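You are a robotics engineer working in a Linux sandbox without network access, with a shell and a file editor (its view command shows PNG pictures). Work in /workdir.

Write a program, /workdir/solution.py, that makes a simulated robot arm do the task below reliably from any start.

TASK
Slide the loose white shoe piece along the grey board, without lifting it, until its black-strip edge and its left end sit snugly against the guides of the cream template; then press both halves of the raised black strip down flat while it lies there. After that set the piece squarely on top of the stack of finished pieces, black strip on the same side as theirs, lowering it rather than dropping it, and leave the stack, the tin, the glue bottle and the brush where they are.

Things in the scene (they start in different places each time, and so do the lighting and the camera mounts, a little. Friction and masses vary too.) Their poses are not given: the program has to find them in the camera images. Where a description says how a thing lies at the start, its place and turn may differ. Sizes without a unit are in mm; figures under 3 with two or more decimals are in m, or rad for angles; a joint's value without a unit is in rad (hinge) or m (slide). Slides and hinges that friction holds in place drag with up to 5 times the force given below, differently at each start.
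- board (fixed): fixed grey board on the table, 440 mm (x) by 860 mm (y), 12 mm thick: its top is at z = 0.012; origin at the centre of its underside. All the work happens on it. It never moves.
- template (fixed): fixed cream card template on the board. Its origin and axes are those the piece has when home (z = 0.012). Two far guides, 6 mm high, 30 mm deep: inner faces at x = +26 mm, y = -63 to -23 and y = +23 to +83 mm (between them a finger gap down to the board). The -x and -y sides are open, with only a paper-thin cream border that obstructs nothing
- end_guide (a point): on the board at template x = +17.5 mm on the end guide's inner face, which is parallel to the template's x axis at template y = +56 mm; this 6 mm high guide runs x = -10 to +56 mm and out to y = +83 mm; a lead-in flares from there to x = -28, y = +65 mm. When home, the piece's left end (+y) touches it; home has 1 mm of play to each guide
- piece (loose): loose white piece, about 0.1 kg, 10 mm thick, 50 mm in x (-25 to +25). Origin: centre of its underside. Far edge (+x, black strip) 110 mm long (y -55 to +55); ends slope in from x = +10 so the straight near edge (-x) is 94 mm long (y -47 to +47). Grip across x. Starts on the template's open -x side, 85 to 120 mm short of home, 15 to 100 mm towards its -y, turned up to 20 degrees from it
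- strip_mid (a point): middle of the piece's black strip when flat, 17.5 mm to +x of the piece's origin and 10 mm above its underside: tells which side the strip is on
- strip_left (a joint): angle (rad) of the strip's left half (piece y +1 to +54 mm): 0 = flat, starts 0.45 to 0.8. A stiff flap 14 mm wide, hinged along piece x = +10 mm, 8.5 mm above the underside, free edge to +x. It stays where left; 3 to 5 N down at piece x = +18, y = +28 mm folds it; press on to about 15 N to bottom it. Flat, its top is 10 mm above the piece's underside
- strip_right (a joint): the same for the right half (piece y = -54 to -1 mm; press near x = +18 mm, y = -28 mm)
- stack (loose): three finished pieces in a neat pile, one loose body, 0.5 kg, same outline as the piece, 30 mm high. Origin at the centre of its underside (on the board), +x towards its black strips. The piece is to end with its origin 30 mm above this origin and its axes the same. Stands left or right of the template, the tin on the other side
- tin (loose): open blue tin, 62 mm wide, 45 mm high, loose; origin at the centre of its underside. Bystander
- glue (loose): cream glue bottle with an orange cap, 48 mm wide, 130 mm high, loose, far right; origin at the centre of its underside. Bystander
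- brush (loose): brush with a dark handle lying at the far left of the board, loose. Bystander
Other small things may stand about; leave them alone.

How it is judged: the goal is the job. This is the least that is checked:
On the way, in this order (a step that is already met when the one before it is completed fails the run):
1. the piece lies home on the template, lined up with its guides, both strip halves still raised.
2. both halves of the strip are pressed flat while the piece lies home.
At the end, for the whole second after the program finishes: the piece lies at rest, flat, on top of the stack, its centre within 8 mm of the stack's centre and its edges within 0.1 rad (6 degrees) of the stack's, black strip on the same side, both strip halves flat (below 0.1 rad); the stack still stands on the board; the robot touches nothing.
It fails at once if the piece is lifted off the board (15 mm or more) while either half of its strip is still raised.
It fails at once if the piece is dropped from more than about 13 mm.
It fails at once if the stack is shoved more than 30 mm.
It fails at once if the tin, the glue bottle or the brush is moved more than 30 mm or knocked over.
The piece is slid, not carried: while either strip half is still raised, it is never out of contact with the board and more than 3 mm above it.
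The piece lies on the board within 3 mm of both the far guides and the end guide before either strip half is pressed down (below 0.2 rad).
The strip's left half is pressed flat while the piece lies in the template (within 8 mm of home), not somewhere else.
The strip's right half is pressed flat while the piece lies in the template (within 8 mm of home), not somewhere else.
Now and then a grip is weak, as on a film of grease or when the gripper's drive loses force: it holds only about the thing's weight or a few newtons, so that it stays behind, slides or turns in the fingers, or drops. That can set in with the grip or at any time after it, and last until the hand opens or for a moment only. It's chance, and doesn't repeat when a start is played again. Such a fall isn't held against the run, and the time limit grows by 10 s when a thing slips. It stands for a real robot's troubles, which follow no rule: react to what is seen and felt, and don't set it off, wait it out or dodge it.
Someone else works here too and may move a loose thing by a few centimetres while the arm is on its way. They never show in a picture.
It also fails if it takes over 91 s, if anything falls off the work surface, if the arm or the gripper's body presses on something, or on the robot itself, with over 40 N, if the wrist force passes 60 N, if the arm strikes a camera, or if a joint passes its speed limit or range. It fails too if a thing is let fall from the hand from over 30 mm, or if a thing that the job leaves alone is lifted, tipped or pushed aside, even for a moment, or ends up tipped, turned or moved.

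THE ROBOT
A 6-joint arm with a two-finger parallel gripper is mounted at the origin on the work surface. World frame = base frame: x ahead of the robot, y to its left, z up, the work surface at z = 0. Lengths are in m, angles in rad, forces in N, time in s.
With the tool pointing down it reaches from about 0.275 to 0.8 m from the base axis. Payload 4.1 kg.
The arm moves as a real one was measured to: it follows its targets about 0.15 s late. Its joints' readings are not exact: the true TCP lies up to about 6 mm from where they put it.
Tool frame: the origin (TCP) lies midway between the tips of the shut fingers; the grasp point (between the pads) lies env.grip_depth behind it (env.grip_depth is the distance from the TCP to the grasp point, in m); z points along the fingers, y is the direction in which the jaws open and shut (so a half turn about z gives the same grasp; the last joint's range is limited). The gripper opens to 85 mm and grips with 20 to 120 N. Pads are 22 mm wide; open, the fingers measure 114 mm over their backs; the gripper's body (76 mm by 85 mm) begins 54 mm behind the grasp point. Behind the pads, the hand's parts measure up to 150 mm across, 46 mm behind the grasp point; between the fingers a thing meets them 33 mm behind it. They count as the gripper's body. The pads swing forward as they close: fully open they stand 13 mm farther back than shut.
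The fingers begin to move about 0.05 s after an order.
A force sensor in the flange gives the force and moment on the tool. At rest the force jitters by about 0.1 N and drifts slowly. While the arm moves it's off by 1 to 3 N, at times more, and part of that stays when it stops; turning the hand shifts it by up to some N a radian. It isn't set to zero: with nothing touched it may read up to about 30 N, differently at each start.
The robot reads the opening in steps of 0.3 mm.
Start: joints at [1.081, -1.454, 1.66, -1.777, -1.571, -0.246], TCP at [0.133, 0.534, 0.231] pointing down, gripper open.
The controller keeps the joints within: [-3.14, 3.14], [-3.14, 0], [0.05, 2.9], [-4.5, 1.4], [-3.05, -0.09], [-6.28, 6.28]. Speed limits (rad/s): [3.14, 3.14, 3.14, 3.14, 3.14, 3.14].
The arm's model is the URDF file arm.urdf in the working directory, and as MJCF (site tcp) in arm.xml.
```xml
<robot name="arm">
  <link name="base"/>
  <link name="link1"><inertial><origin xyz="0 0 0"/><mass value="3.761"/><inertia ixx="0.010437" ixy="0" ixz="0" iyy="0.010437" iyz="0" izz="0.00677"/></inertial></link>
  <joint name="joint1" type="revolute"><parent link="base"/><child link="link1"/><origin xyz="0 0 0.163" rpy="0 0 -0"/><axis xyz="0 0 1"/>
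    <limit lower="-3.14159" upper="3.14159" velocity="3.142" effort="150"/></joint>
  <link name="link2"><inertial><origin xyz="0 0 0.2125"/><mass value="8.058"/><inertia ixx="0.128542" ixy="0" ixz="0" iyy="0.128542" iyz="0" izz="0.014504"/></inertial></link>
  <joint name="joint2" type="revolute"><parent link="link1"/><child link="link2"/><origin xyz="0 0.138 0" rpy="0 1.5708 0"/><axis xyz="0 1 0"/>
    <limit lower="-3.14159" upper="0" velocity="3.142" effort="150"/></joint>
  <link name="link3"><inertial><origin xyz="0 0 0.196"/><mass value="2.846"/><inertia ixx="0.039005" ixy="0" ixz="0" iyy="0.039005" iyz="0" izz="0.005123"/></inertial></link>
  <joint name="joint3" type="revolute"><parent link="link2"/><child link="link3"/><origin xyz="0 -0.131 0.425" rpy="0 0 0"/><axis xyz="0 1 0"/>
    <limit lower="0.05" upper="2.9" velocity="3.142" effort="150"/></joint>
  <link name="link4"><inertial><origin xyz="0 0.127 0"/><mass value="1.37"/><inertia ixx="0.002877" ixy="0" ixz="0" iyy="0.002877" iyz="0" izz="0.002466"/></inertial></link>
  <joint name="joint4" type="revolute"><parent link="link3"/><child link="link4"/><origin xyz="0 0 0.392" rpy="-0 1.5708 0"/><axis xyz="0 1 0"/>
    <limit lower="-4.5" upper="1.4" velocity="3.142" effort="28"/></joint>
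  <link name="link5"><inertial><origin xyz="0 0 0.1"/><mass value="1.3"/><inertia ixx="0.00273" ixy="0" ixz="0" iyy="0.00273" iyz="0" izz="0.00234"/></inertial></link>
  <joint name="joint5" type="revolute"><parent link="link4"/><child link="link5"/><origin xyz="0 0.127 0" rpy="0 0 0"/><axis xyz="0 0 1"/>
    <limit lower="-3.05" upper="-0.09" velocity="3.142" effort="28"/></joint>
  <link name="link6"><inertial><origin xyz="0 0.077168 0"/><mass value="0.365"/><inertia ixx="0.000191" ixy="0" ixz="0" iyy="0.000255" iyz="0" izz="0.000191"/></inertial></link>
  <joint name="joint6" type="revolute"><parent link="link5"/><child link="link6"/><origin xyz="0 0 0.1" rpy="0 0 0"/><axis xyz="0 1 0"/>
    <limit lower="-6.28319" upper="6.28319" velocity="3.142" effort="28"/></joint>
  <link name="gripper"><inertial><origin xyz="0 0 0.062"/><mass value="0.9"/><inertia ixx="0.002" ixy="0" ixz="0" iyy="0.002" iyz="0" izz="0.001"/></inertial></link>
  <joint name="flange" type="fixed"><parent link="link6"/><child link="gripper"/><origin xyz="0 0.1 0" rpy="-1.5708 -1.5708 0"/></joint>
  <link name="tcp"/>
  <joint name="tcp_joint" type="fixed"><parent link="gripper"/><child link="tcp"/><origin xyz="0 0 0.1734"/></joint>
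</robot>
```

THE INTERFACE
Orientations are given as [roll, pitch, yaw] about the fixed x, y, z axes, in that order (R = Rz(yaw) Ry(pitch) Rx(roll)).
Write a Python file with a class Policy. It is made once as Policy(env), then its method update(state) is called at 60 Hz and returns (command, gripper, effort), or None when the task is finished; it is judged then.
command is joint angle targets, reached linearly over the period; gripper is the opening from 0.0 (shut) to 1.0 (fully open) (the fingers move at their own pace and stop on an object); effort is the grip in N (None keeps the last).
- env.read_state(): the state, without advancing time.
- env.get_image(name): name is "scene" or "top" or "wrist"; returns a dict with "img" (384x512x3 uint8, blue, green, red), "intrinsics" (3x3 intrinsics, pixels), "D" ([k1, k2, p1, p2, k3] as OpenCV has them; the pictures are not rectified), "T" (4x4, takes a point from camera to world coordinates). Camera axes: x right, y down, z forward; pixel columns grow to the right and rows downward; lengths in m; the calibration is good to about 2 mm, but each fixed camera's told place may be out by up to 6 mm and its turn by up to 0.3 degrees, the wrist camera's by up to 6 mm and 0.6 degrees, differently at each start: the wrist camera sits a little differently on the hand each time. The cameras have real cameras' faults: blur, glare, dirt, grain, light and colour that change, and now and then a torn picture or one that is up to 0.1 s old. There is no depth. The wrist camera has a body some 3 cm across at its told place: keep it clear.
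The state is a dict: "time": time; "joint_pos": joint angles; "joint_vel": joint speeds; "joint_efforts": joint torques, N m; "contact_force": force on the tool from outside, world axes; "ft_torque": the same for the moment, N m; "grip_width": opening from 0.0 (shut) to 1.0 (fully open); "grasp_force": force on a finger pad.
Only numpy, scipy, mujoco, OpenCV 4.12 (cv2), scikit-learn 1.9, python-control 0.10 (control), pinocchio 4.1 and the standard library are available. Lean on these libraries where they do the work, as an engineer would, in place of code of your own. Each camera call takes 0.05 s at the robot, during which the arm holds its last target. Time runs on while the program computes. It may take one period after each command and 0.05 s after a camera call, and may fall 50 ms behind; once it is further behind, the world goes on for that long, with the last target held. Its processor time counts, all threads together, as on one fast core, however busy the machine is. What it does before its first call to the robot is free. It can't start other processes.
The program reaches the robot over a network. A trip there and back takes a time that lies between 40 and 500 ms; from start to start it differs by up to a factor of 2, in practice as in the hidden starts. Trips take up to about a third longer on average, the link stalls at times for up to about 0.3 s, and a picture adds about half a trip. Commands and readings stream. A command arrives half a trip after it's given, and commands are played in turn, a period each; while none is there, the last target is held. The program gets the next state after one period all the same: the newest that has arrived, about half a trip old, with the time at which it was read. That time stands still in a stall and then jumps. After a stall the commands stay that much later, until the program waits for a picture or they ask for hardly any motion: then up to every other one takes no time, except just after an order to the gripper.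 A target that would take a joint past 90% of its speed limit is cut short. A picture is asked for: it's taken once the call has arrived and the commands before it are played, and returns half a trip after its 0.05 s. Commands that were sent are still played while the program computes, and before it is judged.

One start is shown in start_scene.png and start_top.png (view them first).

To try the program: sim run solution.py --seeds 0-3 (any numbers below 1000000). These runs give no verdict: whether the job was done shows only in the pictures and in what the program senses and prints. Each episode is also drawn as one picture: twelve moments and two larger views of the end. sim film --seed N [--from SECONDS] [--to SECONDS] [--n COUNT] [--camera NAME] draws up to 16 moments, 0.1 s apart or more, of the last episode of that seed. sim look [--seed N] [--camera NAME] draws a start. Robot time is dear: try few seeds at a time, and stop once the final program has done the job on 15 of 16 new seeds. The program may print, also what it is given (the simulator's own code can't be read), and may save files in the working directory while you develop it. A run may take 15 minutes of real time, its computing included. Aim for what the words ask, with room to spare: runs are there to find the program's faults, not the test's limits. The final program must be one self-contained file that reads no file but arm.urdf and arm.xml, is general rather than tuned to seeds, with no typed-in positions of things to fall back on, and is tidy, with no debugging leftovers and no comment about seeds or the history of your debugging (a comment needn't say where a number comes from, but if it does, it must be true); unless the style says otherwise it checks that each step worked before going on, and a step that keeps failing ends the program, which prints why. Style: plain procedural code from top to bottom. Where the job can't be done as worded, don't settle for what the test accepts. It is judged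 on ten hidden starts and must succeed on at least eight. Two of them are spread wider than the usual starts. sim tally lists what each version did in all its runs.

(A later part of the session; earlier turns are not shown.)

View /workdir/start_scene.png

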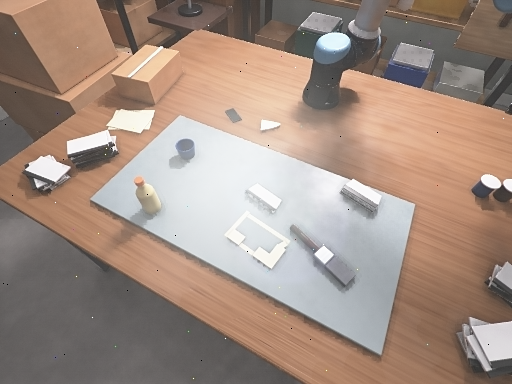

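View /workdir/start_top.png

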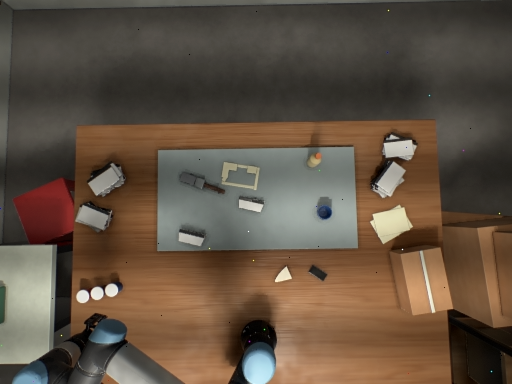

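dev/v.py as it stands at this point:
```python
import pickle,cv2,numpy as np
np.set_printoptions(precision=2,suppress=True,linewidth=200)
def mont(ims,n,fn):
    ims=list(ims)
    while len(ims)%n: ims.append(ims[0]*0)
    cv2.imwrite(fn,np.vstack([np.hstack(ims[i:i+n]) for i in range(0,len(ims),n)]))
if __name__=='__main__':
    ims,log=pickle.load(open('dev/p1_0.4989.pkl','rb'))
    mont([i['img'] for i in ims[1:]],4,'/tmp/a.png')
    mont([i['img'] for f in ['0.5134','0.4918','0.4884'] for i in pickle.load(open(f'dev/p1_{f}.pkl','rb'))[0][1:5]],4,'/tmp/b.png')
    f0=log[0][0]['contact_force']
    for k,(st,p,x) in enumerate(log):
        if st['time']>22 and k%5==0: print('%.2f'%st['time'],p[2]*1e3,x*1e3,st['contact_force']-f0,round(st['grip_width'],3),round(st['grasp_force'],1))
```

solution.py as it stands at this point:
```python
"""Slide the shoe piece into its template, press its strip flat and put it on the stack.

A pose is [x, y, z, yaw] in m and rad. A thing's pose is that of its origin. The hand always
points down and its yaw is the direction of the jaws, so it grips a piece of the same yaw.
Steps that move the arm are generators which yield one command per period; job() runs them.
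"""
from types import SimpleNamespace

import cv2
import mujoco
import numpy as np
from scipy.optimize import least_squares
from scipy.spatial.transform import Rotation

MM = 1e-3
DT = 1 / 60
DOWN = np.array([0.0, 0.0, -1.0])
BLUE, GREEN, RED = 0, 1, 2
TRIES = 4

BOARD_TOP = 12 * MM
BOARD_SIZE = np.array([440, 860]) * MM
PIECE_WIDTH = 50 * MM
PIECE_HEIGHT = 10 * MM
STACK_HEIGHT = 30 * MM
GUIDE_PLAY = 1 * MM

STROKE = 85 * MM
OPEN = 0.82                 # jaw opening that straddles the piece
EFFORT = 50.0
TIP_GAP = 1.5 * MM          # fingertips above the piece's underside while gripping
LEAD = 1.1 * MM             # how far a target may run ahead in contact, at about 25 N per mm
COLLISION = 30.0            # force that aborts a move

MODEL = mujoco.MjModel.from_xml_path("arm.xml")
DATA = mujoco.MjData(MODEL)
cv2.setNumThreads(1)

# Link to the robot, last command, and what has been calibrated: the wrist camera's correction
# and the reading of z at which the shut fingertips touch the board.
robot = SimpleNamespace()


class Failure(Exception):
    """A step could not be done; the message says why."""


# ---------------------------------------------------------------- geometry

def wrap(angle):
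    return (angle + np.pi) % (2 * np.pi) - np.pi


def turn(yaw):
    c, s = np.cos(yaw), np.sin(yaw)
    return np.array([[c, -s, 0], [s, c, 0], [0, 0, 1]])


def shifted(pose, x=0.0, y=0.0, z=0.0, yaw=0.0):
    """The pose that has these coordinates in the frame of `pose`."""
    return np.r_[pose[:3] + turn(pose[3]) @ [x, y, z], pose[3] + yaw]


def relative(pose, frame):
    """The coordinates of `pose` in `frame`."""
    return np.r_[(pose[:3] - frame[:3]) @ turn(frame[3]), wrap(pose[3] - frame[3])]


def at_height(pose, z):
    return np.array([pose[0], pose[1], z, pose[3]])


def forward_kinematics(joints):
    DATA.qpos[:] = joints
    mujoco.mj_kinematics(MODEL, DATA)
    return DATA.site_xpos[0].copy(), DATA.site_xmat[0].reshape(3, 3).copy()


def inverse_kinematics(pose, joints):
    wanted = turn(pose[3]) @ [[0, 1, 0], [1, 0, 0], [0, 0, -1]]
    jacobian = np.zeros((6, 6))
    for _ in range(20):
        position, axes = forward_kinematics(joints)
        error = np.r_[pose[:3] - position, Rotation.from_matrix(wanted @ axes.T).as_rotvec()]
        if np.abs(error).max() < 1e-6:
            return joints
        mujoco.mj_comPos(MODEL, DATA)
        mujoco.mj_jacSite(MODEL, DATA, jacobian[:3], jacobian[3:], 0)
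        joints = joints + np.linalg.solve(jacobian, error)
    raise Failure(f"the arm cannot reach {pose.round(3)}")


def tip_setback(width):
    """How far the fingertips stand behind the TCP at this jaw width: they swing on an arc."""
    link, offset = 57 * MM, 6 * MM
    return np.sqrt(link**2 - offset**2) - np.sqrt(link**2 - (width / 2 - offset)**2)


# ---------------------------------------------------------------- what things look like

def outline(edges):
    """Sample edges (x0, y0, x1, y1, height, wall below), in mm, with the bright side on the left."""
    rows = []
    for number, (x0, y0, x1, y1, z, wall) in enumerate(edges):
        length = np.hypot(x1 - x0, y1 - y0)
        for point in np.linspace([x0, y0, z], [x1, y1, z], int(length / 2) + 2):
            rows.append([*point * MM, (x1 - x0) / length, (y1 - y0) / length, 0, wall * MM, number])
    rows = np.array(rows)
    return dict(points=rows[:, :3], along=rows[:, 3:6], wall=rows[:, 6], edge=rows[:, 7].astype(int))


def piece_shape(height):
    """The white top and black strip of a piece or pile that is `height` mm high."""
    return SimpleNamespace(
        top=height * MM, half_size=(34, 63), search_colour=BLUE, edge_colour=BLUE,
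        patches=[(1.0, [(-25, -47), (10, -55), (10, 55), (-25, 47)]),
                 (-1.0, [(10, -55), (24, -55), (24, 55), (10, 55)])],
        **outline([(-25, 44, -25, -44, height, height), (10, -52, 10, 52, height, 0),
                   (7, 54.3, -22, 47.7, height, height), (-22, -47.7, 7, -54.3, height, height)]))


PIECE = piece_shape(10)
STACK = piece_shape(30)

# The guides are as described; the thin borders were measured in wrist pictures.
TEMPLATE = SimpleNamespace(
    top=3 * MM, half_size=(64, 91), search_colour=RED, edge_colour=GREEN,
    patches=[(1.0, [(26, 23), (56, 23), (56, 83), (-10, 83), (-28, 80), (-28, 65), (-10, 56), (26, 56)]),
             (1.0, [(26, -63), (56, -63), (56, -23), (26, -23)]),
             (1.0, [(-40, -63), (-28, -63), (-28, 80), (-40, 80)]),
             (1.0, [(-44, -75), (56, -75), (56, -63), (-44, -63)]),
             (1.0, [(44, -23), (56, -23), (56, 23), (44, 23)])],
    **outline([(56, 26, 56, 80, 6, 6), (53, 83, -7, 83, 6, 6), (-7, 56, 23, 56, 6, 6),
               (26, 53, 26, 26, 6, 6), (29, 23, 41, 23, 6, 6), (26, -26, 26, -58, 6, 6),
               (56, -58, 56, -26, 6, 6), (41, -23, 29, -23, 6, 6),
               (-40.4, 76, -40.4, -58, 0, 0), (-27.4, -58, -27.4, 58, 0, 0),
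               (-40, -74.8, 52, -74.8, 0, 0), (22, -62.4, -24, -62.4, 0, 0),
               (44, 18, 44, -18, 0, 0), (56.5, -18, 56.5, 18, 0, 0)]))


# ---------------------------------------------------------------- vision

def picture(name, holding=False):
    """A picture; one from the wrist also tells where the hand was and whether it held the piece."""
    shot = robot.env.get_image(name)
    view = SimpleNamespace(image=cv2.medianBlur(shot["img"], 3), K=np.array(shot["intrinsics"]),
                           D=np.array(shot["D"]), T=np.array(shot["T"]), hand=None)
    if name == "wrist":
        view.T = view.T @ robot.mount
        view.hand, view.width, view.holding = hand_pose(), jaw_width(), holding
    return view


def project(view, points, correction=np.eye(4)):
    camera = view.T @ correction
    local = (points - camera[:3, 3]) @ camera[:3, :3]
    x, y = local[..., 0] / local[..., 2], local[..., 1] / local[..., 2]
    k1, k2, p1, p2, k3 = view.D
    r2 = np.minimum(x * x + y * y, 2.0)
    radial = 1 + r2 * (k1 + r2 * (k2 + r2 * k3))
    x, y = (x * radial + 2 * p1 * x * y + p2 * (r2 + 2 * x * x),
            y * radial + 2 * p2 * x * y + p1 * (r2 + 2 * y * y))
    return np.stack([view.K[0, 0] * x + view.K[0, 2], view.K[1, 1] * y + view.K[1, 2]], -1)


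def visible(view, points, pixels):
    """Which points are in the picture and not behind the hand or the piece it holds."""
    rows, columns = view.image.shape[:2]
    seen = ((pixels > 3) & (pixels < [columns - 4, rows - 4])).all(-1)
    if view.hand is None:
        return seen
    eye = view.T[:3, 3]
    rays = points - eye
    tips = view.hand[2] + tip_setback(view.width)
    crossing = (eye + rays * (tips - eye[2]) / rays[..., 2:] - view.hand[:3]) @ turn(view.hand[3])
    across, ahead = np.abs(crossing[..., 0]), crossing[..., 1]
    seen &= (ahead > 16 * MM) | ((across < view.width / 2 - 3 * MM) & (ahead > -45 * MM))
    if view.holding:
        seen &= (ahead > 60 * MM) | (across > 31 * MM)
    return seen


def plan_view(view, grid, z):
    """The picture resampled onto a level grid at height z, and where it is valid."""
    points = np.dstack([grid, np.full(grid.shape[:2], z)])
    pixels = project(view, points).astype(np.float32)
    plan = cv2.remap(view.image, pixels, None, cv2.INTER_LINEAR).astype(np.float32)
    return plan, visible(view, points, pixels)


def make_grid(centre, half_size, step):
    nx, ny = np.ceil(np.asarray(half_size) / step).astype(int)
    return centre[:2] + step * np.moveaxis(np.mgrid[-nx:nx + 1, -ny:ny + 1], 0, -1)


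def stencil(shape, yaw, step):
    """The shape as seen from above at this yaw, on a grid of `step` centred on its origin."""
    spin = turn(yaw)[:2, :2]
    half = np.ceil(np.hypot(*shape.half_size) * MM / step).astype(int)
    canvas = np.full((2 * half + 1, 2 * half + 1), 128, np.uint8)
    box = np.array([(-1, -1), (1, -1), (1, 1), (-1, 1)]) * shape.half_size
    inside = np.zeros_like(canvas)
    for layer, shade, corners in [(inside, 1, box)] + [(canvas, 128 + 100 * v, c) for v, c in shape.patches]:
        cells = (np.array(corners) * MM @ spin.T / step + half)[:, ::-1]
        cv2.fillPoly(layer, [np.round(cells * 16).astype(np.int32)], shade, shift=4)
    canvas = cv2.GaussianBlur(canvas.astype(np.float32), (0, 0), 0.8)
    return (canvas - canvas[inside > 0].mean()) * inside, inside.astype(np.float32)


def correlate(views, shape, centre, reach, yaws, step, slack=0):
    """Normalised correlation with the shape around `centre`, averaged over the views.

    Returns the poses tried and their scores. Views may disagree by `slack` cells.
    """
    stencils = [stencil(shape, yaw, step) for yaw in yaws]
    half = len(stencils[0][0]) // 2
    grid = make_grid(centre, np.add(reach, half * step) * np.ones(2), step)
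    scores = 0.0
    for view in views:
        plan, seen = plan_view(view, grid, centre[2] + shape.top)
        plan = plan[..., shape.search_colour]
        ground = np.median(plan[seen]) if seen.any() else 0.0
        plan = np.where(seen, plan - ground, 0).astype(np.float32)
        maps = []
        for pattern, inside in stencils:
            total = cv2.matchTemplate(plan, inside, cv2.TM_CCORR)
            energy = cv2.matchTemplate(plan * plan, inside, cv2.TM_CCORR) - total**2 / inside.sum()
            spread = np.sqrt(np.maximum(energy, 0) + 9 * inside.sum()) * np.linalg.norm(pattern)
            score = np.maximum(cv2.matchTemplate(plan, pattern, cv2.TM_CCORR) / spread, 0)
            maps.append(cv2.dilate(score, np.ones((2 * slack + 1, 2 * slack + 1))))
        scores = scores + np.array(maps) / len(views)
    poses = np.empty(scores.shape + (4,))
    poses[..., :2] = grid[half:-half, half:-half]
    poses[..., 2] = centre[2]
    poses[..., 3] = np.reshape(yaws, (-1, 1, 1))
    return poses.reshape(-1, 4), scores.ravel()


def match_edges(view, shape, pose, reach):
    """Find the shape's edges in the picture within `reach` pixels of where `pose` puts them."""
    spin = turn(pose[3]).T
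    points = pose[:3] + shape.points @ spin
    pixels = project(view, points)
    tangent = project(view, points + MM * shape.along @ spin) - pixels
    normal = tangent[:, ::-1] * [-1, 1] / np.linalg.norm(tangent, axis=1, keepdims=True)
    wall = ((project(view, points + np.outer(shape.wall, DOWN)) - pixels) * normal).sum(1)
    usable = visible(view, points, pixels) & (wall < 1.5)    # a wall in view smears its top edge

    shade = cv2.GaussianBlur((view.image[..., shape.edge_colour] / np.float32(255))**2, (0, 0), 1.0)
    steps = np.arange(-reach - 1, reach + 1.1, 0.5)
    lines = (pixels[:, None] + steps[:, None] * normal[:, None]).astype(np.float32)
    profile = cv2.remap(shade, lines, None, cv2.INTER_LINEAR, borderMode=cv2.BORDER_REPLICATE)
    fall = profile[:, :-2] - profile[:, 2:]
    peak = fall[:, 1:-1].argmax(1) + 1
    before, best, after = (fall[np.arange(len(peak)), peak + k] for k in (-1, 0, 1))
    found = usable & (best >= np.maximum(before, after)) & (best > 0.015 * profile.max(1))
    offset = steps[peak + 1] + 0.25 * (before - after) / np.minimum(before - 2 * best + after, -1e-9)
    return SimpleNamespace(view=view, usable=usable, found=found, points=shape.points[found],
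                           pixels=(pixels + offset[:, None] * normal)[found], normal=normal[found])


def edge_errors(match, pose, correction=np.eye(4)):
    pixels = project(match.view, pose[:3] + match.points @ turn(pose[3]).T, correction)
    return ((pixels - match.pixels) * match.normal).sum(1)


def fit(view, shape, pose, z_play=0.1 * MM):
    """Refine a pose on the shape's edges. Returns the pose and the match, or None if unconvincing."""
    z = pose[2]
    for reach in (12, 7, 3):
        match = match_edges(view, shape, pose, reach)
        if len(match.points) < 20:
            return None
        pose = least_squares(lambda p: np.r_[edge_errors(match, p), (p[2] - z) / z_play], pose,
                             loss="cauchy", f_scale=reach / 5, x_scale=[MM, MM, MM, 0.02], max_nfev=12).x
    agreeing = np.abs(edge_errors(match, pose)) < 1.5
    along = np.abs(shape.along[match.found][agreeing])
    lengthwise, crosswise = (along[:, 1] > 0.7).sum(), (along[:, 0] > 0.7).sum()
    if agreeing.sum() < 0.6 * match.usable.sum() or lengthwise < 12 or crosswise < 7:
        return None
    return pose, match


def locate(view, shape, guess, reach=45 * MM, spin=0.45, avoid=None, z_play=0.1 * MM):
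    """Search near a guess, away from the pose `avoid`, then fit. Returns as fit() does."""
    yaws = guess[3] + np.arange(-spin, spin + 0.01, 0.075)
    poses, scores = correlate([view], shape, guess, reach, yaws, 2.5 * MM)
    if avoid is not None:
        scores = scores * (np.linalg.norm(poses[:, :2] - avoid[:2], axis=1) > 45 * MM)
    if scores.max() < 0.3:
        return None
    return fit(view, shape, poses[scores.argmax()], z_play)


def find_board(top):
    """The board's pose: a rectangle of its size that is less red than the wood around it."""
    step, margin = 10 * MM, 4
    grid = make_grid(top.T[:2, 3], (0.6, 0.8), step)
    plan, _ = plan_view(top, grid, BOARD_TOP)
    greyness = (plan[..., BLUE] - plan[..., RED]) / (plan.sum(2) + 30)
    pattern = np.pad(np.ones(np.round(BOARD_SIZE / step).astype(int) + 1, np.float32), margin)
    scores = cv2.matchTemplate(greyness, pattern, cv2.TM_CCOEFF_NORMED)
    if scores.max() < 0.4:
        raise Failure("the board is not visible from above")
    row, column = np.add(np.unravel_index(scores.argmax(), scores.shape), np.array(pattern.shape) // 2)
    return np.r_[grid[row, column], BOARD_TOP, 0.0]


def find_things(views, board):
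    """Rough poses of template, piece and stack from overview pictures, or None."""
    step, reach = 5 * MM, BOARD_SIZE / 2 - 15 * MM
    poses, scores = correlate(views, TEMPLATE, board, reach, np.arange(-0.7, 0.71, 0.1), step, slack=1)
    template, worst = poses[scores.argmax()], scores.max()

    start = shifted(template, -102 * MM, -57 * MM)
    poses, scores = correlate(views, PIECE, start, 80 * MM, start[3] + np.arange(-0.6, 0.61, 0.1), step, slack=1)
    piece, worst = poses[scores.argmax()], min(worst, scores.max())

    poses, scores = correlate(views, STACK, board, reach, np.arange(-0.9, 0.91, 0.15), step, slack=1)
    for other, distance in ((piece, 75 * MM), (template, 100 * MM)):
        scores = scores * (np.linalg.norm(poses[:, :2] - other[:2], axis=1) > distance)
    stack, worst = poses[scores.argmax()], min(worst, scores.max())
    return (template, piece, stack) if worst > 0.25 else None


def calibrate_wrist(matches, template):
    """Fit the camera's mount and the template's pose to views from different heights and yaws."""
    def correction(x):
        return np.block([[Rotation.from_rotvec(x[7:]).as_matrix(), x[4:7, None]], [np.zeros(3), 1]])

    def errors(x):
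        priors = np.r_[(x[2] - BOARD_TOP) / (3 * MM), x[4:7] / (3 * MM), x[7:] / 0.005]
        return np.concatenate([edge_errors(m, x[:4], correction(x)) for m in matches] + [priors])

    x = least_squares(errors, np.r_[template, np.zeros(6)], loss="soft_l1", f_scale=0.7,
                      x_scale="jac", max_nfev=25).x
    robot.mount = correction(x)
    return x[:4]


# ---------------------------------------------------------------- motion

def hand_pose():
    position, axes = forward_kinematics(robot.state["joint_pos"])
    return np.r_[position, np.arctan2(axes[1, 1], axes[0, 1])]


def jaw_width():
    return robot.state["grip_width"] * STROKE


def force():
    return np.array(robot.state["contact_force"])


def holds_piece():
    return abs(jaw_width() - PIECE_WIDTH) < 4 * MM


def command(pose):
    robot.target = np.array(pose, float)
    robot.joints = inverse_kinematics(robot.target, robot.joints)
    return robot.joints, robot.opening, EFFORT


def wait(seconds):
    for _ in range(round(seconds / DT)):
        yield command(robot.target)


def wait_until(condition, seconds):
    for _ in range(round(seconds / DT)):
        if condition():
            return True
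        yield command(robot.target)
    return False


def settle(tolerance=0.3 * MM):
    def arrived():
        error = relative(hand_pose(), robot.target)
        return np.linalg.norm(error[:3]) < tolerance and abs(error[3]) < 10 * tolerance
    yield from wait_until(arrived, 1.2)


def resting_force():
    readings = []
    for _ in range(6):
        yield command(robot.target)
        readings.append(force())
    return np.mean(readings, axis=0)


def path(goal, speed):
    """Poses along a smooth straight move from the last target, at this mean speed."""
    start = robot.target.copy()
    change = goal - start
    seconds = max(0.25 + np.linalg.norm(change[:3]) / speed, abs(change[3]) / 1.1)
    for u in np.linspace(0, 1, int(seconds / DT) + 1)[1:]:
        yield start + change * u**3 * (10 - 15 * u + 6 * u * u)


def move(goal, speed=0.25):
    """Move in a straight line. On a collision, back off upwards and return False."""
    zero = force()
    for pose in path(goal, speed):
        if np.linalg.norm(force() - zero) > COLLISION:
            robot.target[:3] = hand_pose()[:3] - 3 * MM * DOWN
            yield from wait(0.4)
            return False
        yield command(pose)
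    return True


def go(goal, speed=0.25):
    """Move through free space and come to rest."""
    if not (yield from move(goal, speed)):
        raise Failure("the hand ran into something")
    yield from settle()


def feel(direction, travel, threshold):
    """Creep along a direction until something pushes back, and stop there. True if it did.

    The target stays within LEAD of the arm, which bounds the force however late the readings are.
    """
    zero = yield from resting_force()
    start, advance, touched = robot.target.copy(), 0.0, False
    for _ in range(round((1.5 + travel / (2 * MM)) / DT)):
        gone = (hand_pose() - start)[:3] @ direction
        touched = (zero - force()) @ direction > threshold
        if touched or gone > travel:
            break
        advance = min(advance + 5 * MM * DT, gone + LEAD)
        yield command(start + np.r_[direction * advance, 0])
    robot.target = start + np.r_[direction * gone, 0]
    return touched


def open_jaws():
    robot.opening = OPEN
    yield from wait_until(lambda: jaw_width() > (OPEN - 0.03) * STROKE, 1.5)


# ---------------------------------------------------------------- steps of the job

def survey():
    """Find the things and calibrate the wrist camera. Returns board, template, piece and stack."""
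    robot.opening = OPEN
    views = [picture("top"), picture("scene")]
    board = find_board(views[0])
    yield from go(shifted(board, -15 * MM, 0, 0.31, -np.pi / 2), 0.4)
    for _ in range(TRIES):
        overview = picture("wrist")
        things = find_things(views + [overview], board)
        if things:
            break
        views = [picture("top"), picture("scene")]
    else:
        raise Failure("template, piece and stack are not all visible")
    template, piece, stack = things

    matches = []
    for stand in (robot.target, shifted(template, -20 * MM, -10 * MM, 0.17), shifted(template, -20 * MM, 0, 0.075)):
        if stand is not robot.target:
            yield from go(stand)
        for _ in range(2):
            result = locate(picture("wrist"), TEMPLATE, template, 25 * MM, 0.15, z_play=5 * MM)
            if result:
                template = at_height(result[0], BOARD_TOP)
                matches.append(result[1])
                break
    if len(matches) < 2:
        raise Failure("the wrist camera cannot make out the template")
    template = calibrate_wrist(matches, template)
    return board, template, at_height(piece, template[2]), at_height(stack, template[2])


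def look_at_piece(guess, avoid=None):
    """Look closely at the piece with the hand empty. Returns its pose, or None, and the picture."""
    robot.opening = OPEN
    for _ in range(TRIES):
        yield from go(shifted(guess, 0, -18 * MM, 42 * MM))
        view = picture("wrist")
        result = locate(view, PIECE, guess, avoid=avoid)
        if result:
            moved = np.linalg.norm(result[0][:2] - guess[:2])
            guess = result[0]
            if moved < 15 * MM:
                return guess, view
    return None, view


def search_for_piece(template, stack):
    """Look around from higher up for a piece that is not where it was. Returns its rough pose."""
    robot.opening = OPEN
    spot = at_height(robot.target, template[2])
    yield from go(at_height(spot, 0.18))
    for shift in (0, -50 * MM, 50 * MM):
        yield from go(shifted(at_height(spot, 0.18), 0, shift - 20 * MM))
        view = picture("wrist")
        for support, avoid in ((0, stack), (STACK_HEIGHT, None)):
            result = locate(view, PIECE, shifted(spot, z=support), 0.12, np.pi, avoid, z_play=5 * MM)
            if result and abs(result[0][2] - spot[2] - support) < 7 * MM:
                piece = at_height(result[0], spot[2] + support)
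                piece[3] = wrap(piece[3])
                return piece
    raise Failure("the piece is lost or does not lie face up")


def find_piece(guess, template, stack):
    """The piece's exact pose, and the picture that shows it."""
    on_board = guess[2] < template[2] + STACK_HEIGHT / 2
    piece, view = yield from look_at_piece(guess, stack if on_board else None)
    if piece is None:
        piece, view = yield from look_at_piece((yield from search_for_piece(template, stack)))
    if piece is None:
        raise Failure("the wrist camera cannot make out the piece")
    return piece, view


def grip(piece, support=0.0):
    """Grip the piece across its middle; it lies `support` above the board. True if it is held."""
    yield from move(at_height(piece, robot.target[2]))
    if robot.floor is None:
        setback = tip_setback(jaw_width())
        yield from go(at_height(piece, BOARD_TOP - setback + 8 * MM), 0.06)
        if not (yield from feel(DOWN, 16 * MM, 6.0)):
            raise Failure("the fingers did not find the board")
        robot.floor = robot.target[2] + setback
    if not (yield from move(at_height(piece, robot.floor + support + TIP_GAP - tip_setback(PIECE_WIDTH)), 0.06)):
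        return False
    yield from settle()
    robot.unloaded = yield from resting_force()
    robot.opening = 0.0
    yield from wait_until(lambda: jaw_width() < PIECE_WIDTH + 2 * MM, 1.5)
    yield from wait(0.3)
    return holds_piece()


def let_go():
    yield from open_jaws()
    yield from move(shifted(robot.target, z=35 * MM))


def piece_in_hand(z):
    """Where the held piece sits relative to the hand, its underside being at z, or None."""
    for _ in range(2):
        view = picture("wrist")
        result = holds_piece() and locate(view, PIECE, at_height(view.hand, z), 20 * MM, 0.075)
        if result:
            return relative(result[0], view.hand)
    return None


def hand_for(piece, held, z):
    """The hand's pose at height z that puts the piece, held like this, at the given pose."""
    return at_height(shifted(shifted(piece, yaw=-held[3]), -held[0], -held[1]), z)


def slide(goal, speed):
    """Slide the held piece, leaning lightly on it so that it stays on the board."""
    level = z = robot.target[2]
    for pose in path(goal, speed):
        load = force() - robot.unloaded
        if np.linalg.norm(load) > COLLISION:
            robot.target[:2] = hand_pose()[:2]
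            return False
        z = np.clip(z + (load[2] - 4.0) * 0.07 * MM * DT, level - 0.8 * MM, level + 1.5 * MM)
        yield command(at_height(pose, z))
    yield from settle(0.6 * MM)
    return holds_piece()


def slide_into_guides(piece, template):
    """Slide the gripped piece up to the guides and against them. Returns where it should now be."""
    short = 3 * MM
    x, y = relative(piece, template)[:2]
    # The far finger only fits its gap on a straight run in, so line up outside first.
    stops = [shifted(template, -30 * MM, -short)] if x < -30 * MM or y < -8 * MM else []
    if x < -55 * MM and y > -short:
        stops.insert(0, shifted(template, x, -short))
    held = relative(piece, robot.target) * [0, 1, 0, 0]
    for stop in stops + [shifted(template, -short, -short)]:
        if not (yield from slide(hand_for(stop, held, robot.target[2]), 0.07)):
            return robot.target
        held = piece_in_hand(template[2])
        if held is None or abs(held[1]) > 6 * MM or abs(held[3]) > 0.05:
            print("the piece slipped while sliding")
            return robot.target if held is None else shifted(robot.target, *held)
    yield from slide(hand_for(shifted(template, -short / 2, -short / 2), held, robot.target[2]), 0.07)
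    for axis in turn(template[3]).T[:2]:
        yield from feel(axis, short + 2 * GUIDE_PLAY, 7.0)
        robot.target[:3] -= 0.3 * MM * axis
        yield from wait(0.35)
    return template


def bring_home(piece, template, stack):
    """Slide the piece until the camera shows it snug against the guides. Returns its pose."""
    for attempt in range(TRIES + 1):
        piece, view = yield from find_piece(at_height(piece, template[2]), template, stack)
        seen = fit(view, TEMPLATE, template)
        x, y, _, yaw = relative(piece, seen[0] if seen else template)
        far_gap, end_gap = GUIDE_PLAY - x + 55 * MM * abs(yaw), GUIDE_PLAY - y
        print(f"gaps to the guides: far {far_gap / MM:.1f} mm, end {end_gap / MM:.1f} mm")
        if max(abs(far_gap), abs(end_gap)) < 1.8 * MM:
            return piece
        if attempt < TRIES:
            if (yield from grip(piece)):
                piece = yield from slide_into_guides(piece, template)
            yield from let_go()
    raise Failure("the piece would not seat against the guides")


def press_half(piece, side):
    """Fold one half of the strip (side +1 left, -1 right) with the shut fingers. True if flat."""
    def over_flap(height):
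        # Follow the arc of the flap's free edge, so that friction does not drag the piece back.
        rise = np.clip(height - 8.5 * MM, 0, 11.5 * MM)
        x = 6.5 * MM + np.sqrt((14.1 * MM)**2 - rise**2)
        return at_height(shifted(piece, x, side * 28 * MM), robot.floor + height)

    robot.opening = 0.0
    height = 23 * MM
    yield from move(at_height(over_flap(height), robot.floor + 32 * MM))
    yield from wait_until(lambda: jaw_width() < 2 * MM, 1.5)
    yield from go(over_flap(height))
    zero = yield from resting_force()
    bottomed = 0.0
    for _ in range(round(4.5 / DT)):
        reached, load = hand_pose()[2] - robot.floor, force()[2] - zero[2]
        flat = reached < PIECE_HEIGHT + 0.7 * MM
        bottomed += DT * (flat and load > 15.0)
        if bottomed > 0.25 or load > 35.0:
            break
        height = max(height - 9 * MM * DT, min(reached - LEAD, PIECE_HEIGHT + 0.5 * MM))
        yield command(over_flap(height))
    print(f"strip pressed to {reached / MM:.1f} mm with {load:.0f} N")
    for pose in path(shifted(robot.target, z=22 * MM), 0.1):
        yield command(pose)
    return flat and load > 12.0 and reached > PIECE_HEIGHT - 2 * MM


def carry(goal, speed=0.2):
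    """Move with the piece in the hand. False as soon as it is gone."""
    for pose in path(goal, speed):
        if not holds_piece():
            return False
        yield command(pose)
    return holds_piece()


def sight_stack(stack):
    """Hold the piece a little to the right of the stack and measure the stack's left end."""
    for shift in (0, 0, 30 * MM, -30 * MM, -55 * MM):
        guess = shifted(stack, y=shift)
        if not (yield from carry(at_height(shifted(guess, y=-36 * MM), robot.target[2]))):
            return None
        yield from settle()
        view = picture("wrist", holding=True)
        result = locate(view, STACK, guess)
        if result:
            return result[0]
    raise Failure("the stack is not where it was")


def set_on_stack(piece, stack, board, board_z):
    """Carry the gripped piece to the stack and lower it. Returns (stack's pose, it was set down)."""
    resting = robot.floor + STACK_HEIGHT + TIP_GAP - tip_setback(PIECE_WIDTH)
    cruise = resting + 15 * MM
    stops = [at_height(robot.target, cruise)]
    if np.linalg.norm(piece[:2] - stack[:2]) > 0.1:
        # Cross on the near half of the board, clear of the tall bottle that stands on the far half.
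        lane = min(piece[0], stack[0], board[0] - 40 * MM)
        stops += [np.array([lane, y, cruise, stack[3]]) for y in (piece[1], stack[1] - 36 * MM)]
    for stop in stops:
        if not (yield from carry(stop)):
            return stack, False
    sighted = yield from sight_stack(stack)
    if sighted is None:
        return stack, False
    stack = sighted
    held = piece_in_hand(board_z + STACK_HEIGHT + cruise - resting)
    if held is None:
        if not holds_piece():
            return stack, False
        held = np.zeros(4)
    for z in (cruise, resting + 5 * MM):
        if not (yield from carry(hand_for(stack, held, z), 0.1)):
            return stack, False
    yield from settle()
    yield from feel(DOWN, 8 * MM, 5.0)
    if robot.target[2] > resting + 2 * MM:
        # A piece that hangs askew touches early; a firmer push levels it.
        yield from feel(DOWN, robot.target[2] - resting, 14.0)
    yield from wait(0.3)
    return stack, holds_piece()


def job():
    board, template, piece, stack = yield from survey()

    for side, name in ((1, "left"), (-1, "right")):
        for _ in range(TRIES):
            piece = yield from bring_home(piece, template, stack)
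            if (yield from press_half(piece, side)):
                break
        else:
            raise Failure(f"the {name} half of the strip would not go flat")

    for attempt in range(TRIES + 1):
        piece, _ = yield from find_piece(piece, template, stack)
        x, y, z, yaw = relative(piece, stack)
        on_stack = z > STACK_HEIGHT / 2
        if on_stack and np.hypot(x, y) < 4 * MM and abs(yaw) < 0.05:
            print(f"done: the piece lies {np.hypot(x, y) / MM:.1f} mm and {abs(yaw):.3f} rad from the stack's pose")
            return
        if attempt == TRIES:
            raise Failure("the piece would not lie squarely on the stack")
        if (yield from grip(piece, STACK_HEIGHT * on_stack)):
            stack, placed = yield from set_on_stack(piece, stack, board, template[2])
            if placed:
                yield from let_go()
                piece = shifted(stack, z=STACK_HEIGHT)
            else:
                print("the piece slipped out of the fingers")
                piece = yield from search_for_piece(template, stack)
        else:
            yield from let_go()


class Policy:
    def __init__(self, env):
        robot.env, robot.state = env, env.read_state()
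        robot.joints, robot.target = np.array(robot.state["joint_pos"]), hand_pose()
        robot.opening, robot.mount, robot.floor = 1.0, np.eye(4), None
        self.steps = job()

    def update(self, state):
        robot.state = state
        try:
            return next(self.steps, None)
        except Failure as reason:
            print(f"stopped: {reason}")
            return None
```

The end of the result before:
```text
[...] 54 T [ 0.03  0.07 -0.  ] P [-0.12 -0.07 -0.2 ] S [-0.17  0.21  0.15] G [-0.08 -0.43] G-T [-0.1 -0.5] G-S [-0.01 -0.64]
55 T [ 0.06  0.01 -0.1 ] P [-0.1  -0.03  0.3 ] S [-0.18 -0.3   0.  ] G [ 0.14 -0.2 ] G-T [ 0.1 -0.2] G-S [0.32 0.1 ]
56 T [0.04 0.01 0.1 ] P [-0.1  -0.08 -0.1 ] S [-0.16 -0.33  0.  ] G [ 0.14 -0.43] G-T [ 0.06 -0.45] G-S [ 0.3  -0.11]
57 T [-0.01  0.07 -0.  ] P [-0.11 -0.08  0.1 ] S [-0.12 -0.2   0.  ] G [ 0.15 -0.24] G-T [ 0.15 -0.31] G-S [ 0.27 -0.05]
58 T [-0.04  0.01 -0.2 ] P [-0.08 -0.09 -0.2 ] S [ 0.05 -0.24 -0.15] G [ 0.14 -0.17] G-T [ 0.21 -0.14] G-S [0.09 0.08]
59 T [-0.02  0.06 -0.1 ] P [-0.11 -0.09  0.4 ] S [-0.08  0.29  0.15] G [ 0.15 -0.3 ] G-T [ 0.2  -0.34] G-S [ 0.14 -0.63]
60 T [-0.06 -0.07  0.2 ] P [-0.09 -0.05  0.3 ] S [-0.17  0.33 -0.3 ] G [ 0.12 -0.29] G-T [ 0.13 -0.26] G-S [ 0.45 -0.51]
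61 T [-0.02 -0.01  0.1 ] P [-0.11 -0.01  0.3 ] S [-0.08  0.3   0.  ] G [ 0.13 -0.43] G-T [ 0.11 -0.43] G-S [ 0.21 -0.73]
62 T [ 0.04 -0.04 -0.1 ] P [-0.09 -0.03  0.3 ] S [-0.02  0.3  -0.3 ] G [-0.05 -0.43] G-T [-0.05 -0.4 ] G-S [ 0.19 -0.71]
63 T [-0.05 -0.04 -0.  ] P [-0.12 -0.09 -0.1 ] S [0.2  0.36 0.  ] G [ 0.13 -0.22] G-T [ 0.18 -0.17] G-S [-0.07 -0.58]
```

```bash
cd /workdir; cat > dev/off3.py <<'E'
import sys,time; sys.path[:0]=['dev','.']
from v import *
import solution as S
from types import SimpleNamespace as NS
def view(im):
    S.robot.env=NS(get_image=lambda n:im); S.robot.state=im['st']
    return S.picture(im['name'])
from scipy.spatial.transform import Rotation as R
S.robot.mount=np.eye(4);S.robot.mount[:3,3]=[-.004,-.0043,.0031];S.robot.mount[:3,:3]=R.from_rotvec([.0007,.0103,.006]).as_matrix()
ims,_=pickle.load(open('dev/p1_0.4989.pkl','rb'))
out=[]
for k in (6,8,9):
    v=view(ims[k]); p=S.locate(v,S.PIECE,np.array([.533,-.063,.0139,-.03]))[0]; p[2]=.0139
    X,Y=np.meshgrid(np.arange(-35,35,.125)/1e3,np.arange(65,-65,-.125)/1e3)
    P=p[:3]+np.dstack([X,Y,X*0+.01])@S.turn(p[3]).T
    r=cv2.remap(ims[k]['img'],S.project(v,P).astype('f4'),None,cv2.INTER_CUBIC)
    c=np.array([(-25,-47),(10,-55),(25,-55),(25,55),(10,55),(-25,47)])
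    cv2.polylines(r,[np.int32(np.c_[(c[:,0]+35)*8,(65-c[:,1])*8])],True,(0,0,255))
    out.append(r)
mont(out,3,'/tmp/a.png')
E
python dev/off3.py
```

View /tmp/a.png

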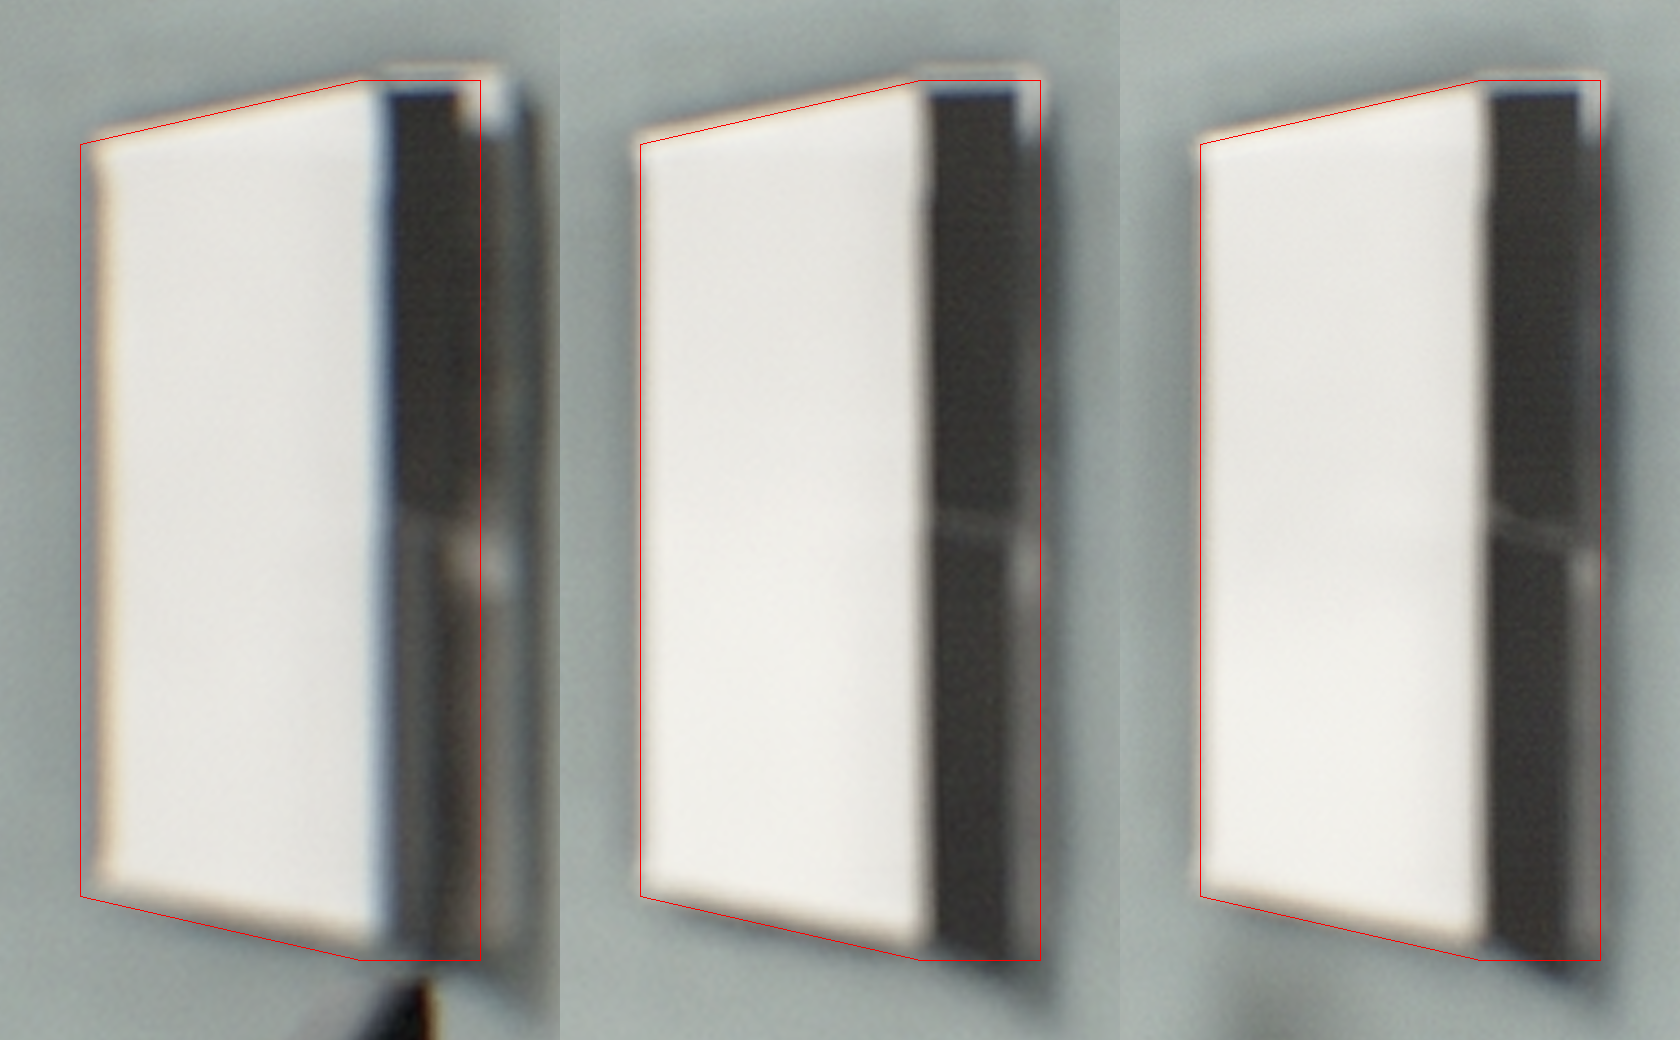

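```bash
cd /workdir; python - <<'E'
s=open('solution.py').read()
def rep(a,b):
    global s
    assert s.count(a)==1,a
    s=s.replace(a,b)
rep('''        view.T = view.T @ robot.mount
''','''        view.T = view.T @ robot.mount
        view.image[..., BLUE] = magnified(view, BLUE, robot.blue_scale)
''')
rep('''def project(view''','''def magnified(view, colour, scale):
    warp = cv2.getRotationMatrix2D(tuple(view.K[:2, 2]), 0, scale)
    return cv2.warpAffine(view.image[..., colour], warp, view.image.shape[1::-1], borderMode=cv2.BORDER_REPLICATE)


def measure_blue_scale(view):
    """The lens draws blue at another size than green. Find the scale that lines their edges up."""
    def detail(scale, colour):
        layer = magnified(view, colour, scale).astype(np.float32)
        return cv2.Laplacian(cv2.GaussianBlur(layer, (0, 0), 2.0), cv2.CV_32F)[12:-12, 12:-12]

    green = detail(1.0, GREEN)
    return minimize_scalar(lambda scale: -cv2.matchTemplate(detail(scale, BLUE), green, cv2.TM_CCORR_NORMED).item(),
                           bounds=(0.975, 1.025), method="bounded", options=dict(xatol=3e-4)).x


def project(view''')
rep("import least_squares","import least_squares, minimize_scalar")
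rep("(view.image[..., shape.edge_colour] / np.float32(255))**2","view.image[..., shape.edge_colour].astype(np.float32)")
rep("0.015 * profile","0.01 * profile")
rep('''def fit(view''','''def softened(errors, scale):
    """Residuals whose squares sum to the Cauchy loss, so that stray edges count for little."""
    return np.sign(errors) * scale * np.sqrt(np.log1p((errors / scale)**2))


def fit(view''')
rep('''np.r_[edge_errors(match, p), (p[2] - z) / z_play], pose,
                             loss="cauchy", f_scale=reach / 5, x_scale=[MM, MM, MM, 0.02], max_nfev=12).x''',
'''np.r_[softened(edge_errors(match, p), reach / 4), (p[2] - z) / z_play],
                             pose, x_scale=[MM, MM, MM, 0.02], max_nfev=12).x''')
rep("z_play=0.1 * MM):\n    \"\"\"Refine","z_play=0.02 * MM):\n    \"\"\"Refine")
rep("z_play=0.1 * MM","z_play=0.02 * MM")
rep('''        return np.concatenate([edge_errors(m, x[:4], correction(x)) for m in matches] + [priors])

    x = least_squares(errors, np.r_[template, np.zeros(6)], loss="soft_l1", f_scale=0.7,
                      x_scale="jac", max_nfev=25).x''','''        edges = np.concatenate([edge_errors(m, x[:4], correction(x)) for m in matches])
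        # Points on one edge share their error, so each counts for less than an independent one.
        return np.r_[0.4 * softened(edges, 2.0), priors]

    x = least_squares(errors, np.r_[template, np.zeros(6)], x_scale="jac", max_nfev=25).x''')
rep("step, slack=0):","step, slack=0, board=None):")
rep("Views may disagree by `slack` cells.\n","Views may disagree by `slack` cells.\n    Given the board's pose, whatever lies outside the board is ignored.\n")
rep('''        plan = plan[..., shape.search_colour]
''','''        plan = plan[..., shape.search_colour]
        if board is not None:
            seen &= (np.abs(grid - board[:2]) < BOARD_SIZE / 2 - 12 * MM).all(-1)
''')
s=s.replace("step, slack=1)","step, 1, board)")
rep('''    for _ in range(TRIES):
        overview = picture("wrist")
        things = find_things(views + [overview], board)''','''    robot.blue_scale = measure_blue_scale(picture("wrist"))
    for _ in range(TRIES):
        things = find_things(views + [picture("wrist")], board)''')
rep("robot.opening, robot.mount, robot.floor = 1.0, np.eye(4), None","robot.opening, robot.mount, robot.blue_scale, robot.floor = 1.0, np.eye(4), 1.0, None")
rep("shifted(template, -20 * MM, -10 * MM, 0.17), shifted(template, -20 * MM, 0, 0.075)","shifted(template, -90 * MM, -10 * MM, 0.16), shifted(template, 0, 0, 0.07)")
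open('solution.py','w').write(s)
E
sed -i 's/    S.robot.mount=np.eye(4)$/    S.robot.mount=np.eye(4);S.robot.blue_scale=1./; s/^    W=ims/    print([S.measure_blue_scale(v) for v in V[2:4]]);S.robot.blue_scale=S.measure_blue_scale(V[2]);W=ims/' dev/off2.py; python dev/off2.py | awk '/ G /{ if ($0 ~ /S \[ ?0.(19|2|21) /) print; next}1'
```

```text
[np.float64(1.0059016994374947), np.float64(1.0057315172904073)]
[ 628.94  -58.62   15.21 -191.95] [-3.07 -4.61  2.07]
   [ 628.94  -58.6    15.21 -193.67] [-0.1   0.02 -0.    0.14 -0.17  0.3  -0.18  0.53 -0.06  0.18  0.06 -0.05  0.2   0.05]
   [535.61 -62.66  15.21 -36.34] [ 0.21  0.14 -0.32 -0.35]
   [ 622.96 -220.31   15.21 -247.4 ] [  nan -0.05   nan  0.03]
   [ 628.87  -58.43   15.21 -191.35] [-0.2   0.13 -0.02   nan -0.15   nan -0.25  0.78  0.03  0.21  0.37  0.1   0.31  0.25]
   [535.41 -62.38  15.21 -34.73] [ 0.1   0.05 -0.43 -0.49]
   [ 628.98  -58.74   15.21 -191.59] [-0.32  0.48  0.2    nan  0.2    nan -0.33   nan -0.15  0.03  0.75  0.66  0.4   0.5 ]
   [535.87 -63.26  15.21 -38.44] [-0.24 -0.23  0.01 -1.54]
   [ 629.28  -58.77   15.21 -190.45] [-0.04  0.21  0.52   nan -0.     nan -0.05   nan  0.05  0.07  0.46  0.56  0.38  0.6 ]
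   [536.15 -63.36  15.21 -36.84] [-0.41 -0.28  0.08   nan]
   [ 629.03  -58.74   15.21 -191.84] [-0.02  0.15   nan   nan  0.24   nan  0.     nan  0.03  0.06  0.66  0.83  0.54  1.07]
   [535.28 -62.86  15.21 -35.4 ] [ 0.35  0.26 -0.55 -1.08]
   [ 628.93  -59.38   15.21 -191.93] [  nan   nan   nan   nan -0.8    nan   nan   nan  0.36  0.48  0.28  1.22  0.84   nan]
   [535.42 -63.11  15.21 -33.91] [ 0.33  0.22 -0.46 -2.07]
[np.float64(1.0060265836358147), np.float64(1.0057394922486393)]
[576.43 -16.83  14.5  110.57] [ 0.56 -1.5   2.19]
   [576.43 -16.83  14.5  111.1 ] [-0.09 -0.13 -0.19 -0.09 -0.33 -0.11 -0.04  0.17 -0.22 -0.12 -0.04 -0.25  0.11 -0.03]
   [495.69 -92.35  14.5   17.95] [ 0.08  0.03 -0.43 -0.43]
   [ 526.79 -231.12   14.51 -125.69] [ 0.27  0.14   nan -0.01]
   [576.42 -16.83  14.51 110.39] [ 0.05  0.07 -0.09  0.05 -0.33  0.11  0.12  0.46 -0.31 -0.28  0.23 -0.08  0.1  -0.08]
   [495.73 -92.48  14.5   23.16] [-0.12 -0.13 -0.33 -1.08]
   [ 530.11 -203.49   14.51 -120.9 ] [ 0.3   0.29   nan -0.51]
[np.float64(1.0060583804185528), np.float64(1.0058016845175615)]
[691.11  24.2   14.93 110.32] [-1.33  0.19  3.09]
   [691.1   24.18  14.93 110.44] [  nan  0.04 -0.39   nan   nan   nan   nan   nan -0.24 -0.26 -0.03 -0.26   nan   nan]
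   [599.31  -8.31  14.93 405.15] [ 0.06  0.02 -0.48 -0.39]
   [691.11  24.18  14.93 109.64] [-0.07   nan   nan   nan -0.07   nan -0.16  0.67 -0.17 -0.32  0.08  0.02 -0.21  0.2 ]
   [599.21  -8.26  14.93 404.26] [-0.22 -0.21 -0.31 -0.31]
[np.float64(1.0059016994374947), np.float64(1.0056236482397272)]
[ 581.4   -58.36   12.87 -189.66] [-2.41 -2.9   0.12]
   [ 581.4   -58.39   12.87 -188.94] [-0.11 -0.04 -0.46 -0.22 -0.45 -0.13 -0.05  0.16 -0.28 -0.24  0.01 -0.3   0.   -0.11]
   [ 465.65  -57.27   12.87 -445.87] [-0.16 -0.2  -0.33 -0.41]
   [519.88 215.31  12.87   1.79] [0.34 0.31 0.03  nan]
   [ 581.4   -58.36   12.87 -190.33] [ 0.02 -0.07 -0.3   0.13 -0.47  0.13  0.01  0.3  -0.4  -0.34  0.06 -0.24 -0.09 -0.08]
   [ 466.04  -57.36   12.87 -445.47] [-0.18 -0.27 -0.39 -1.13]
11 T [-0.12 -0.29  0.2 ] P [-0.11 -0.05 -0.2 ] S [-0.08  0.21  0.  ] G [ 0.13 -0.24] G-T [0.25 0.  ] G-S [ 0.21 -0.45]
20 T [ 0.02 -0.04 -0.  ] P [-0.11 -0.09  0.4 ] S [-0.06 -0.29 -0.15] G [ 0.13 -0.26] G-T [ 0.11 -0.23] G-S [0.19 0.06]
21 T [-0.01  0.1  -0.2 ] P [-0.1  -0.03 -0.2 ] S [-0.04 -0.36  0.15] G [ 0.13 -0.2 ] G-T [ 0.2  -0.26] G-S [0.19 0.13]
32 T [ 0.06 -0.07 -0.1 ] P [-0.1  -0.02  0.1 ] S [-0.05 -0.29  0.  ] G [ 0.14 -0.43] G-T [ 0.11 -0.35] G-S [ 0.19 -0.14]
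34 T [ 0.02  0.08 -0.  ] P [-0.1  -0.04  0.3 ] S [ 0.19 -0.37  0.  ] G [ 0.12 -0.26] G-T [ 0.11 -0.34] G-S [-0.07  0.11]
39 T [ 0.03 -0.03 -0.1 ] P [-0.1  -0.04 -0.2 ] S [ 0.2  -0.36  0.  ] G [-0.04 -0.43] G-T [-0.03 -0.41] G-S [-0.24 -0.07]
52 T [ 0.02  0.03 -0.2 ] P [-0.1  -0.02 -0.3 ] S [-0.07  0.33  0.  ] G [ 0.12 -0.42] G-T [ 0.19 -0.42] G-S [ 0.19 -0.74]
53 T [ 0.09 -0.07  0.2 ] P [-0.12 -0.04  0.2 ] S [-0.05 -0.33  0.  ] G [ 0.15 -0.34] G-T [-0.   -0.27] G-S [ 0.2  -0.01]
61 T [-0.02 -0.01  0.1 ] P [-0.11 -0.01  0.3 ] S [-0.08  0.3   0.  ] G [ 0.13 -0.43] G-T [ 0.11 -0.43] G-S [ 0.21 -0.73]
62 T [ 0.04 -0.04 -0.1 ] P [-0.09 -0.03  0.3 ] S [-0.02  0.3  -0.3 ] G [-0.05 -0.43] G-T [-0.05 -0.4 ] G-S [ 0.19 -0.71]
63 T [-0.05 -0.04 -0.  ] P [-0.12 -0.09 -0.1 ] S [-0.08 -0.27  0.  ] G [ 0.13 -0.22] G-T [ 0.18 -0.17] G-S [0.21 0.05]
```

```bash
cd /workdir; sed -i 's/BOARD_SIZE \/ 2 - 12 \* MM/BOARD_SIZE \/ 2 - 18 * MM/; s/(ahead > -45 \* MM)/(ahead > -30 * MM)/' solution.py
cat > dev/tail.py <<'E'


# ---- development logging
import pickle as _pk, inspect as _in
np.set_printoptions(precision=1, suppress=True, linewidth=170)
_L = dict(views=[], log=[], loc=[])
_print = print
def print(*a): _print('%5.1f' % robot.state['time'], *a)
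_pic = picture
def picture(name, holding=False):
    v = _pic(name, holding); v.t = robot.state['time']; v.name = name; _L['views'].append(v); return v
_loc = locate
def locate(view, shape, guess, *a, **k):
    r = _loc(view, shape, guess, *a, **k)
    n = {id(PIECE): 'PIECE', id(STACK): 'STACK', id(TEMPLATE): 'TEMPLATE'}[id(shape)]
    _L['loc'].append((view, n, guess, a, k, r and r[0], _in.stack()[1].function))
    if not r: print('  no', n, _in.stack()[1].function)
    return r
_feel = feel
def feel(d, t, th):
    p = robot.target.copy(); r = yield from _feel(d, t, th); print('  feel', d, r, '%.1f' % ((robot.target - p)[:3] @ d * 1e3)); return r
_pih = piece_in_hand
def piece_in_hand(z):
    r = _pih(z); print('  held', r if r is None else r * 1e3); return r
_P = Policy
class Policy(_P):
    def update(self, st):
        r = _P.update(self, st)
        g, names = self.steps, []
        while g is not None and hasattr(g, 'gi_code'): names.append(g.gi_code.co_name); g = g.gi_yieldfrom
        _L['log'].append((st, robot.target.copy(), hand_pose(), '/'.join(names[1:])))
        if r is None:
            _L['floor'] = robot.floor; _L['mount'] = robot.mount
            key = '%.5f' % _L['views'][0].T[0, 3]; _print('key', key, 'floor', robot.floor, robot.mount[:3, 3] * 1e3)
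            _pk.dump(_L, open('dev/r_%s.pkl' % key, 'wb'))
        return r
E
cat > dev/run.sh <<'E'
cd /workdir; cat solution.py dev/tail.py > dev/logged.py; sim run dev/logged.py --seeds $1
E
sh dev/run.sh 0
```

```text
seed 0: ran (34.13 s)
  peaks (forces smoothed over 0.04 s; joint_speed as a share of its limit): {'wrist_N': 15.69, 'joint_speed': 0.69}
  printed:
      7.7 gaps to the guides: far 101.2 mm, end 23.5 mm
     11.1   feel [ 0.  0. -1.] True 4.9
     14.8   no PIECE piece_in_hand
     14.8   no PIECE piece_in_hand
     14.8   held None
     14.8 the piece slipped while sliding
     16.6 gaps to the guides: far 30.3 mm, end 4.2 mm
     20.1   no PIECE piece_in_hand
     20.1   no PIECE piece_in_hand
     20.1   held None
     20.1 the piece slipped while sliding
     21.9 gaps to the guides: far 3.9 mm, end 3.7 mm
     25.1   no PIECE piece_in_hand
     25.1   no PIECE piece_in_hand
     25.1   held None
     25.1 the piece slipped while sliding
     27.2 gaps to the guides: far 3.8 mm, end 3.7 mm
     30.5   no PIECE piece_in_hand
     30.5   no PIECE piece_in_hand
     30.5   held None
     30.5 the piece slipped while sliding
     32.6 gaps to the guides: far 3.8 mm, end 3.7 mm
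     32.6 stopped: the piece would not seat against the guides
    key 0.49892 floor 0.015123601275906402 [-2.5 -3.5  2.2]
seed 0 drawn, picture: /workdir/pics/film_6_0.png
1 run
```

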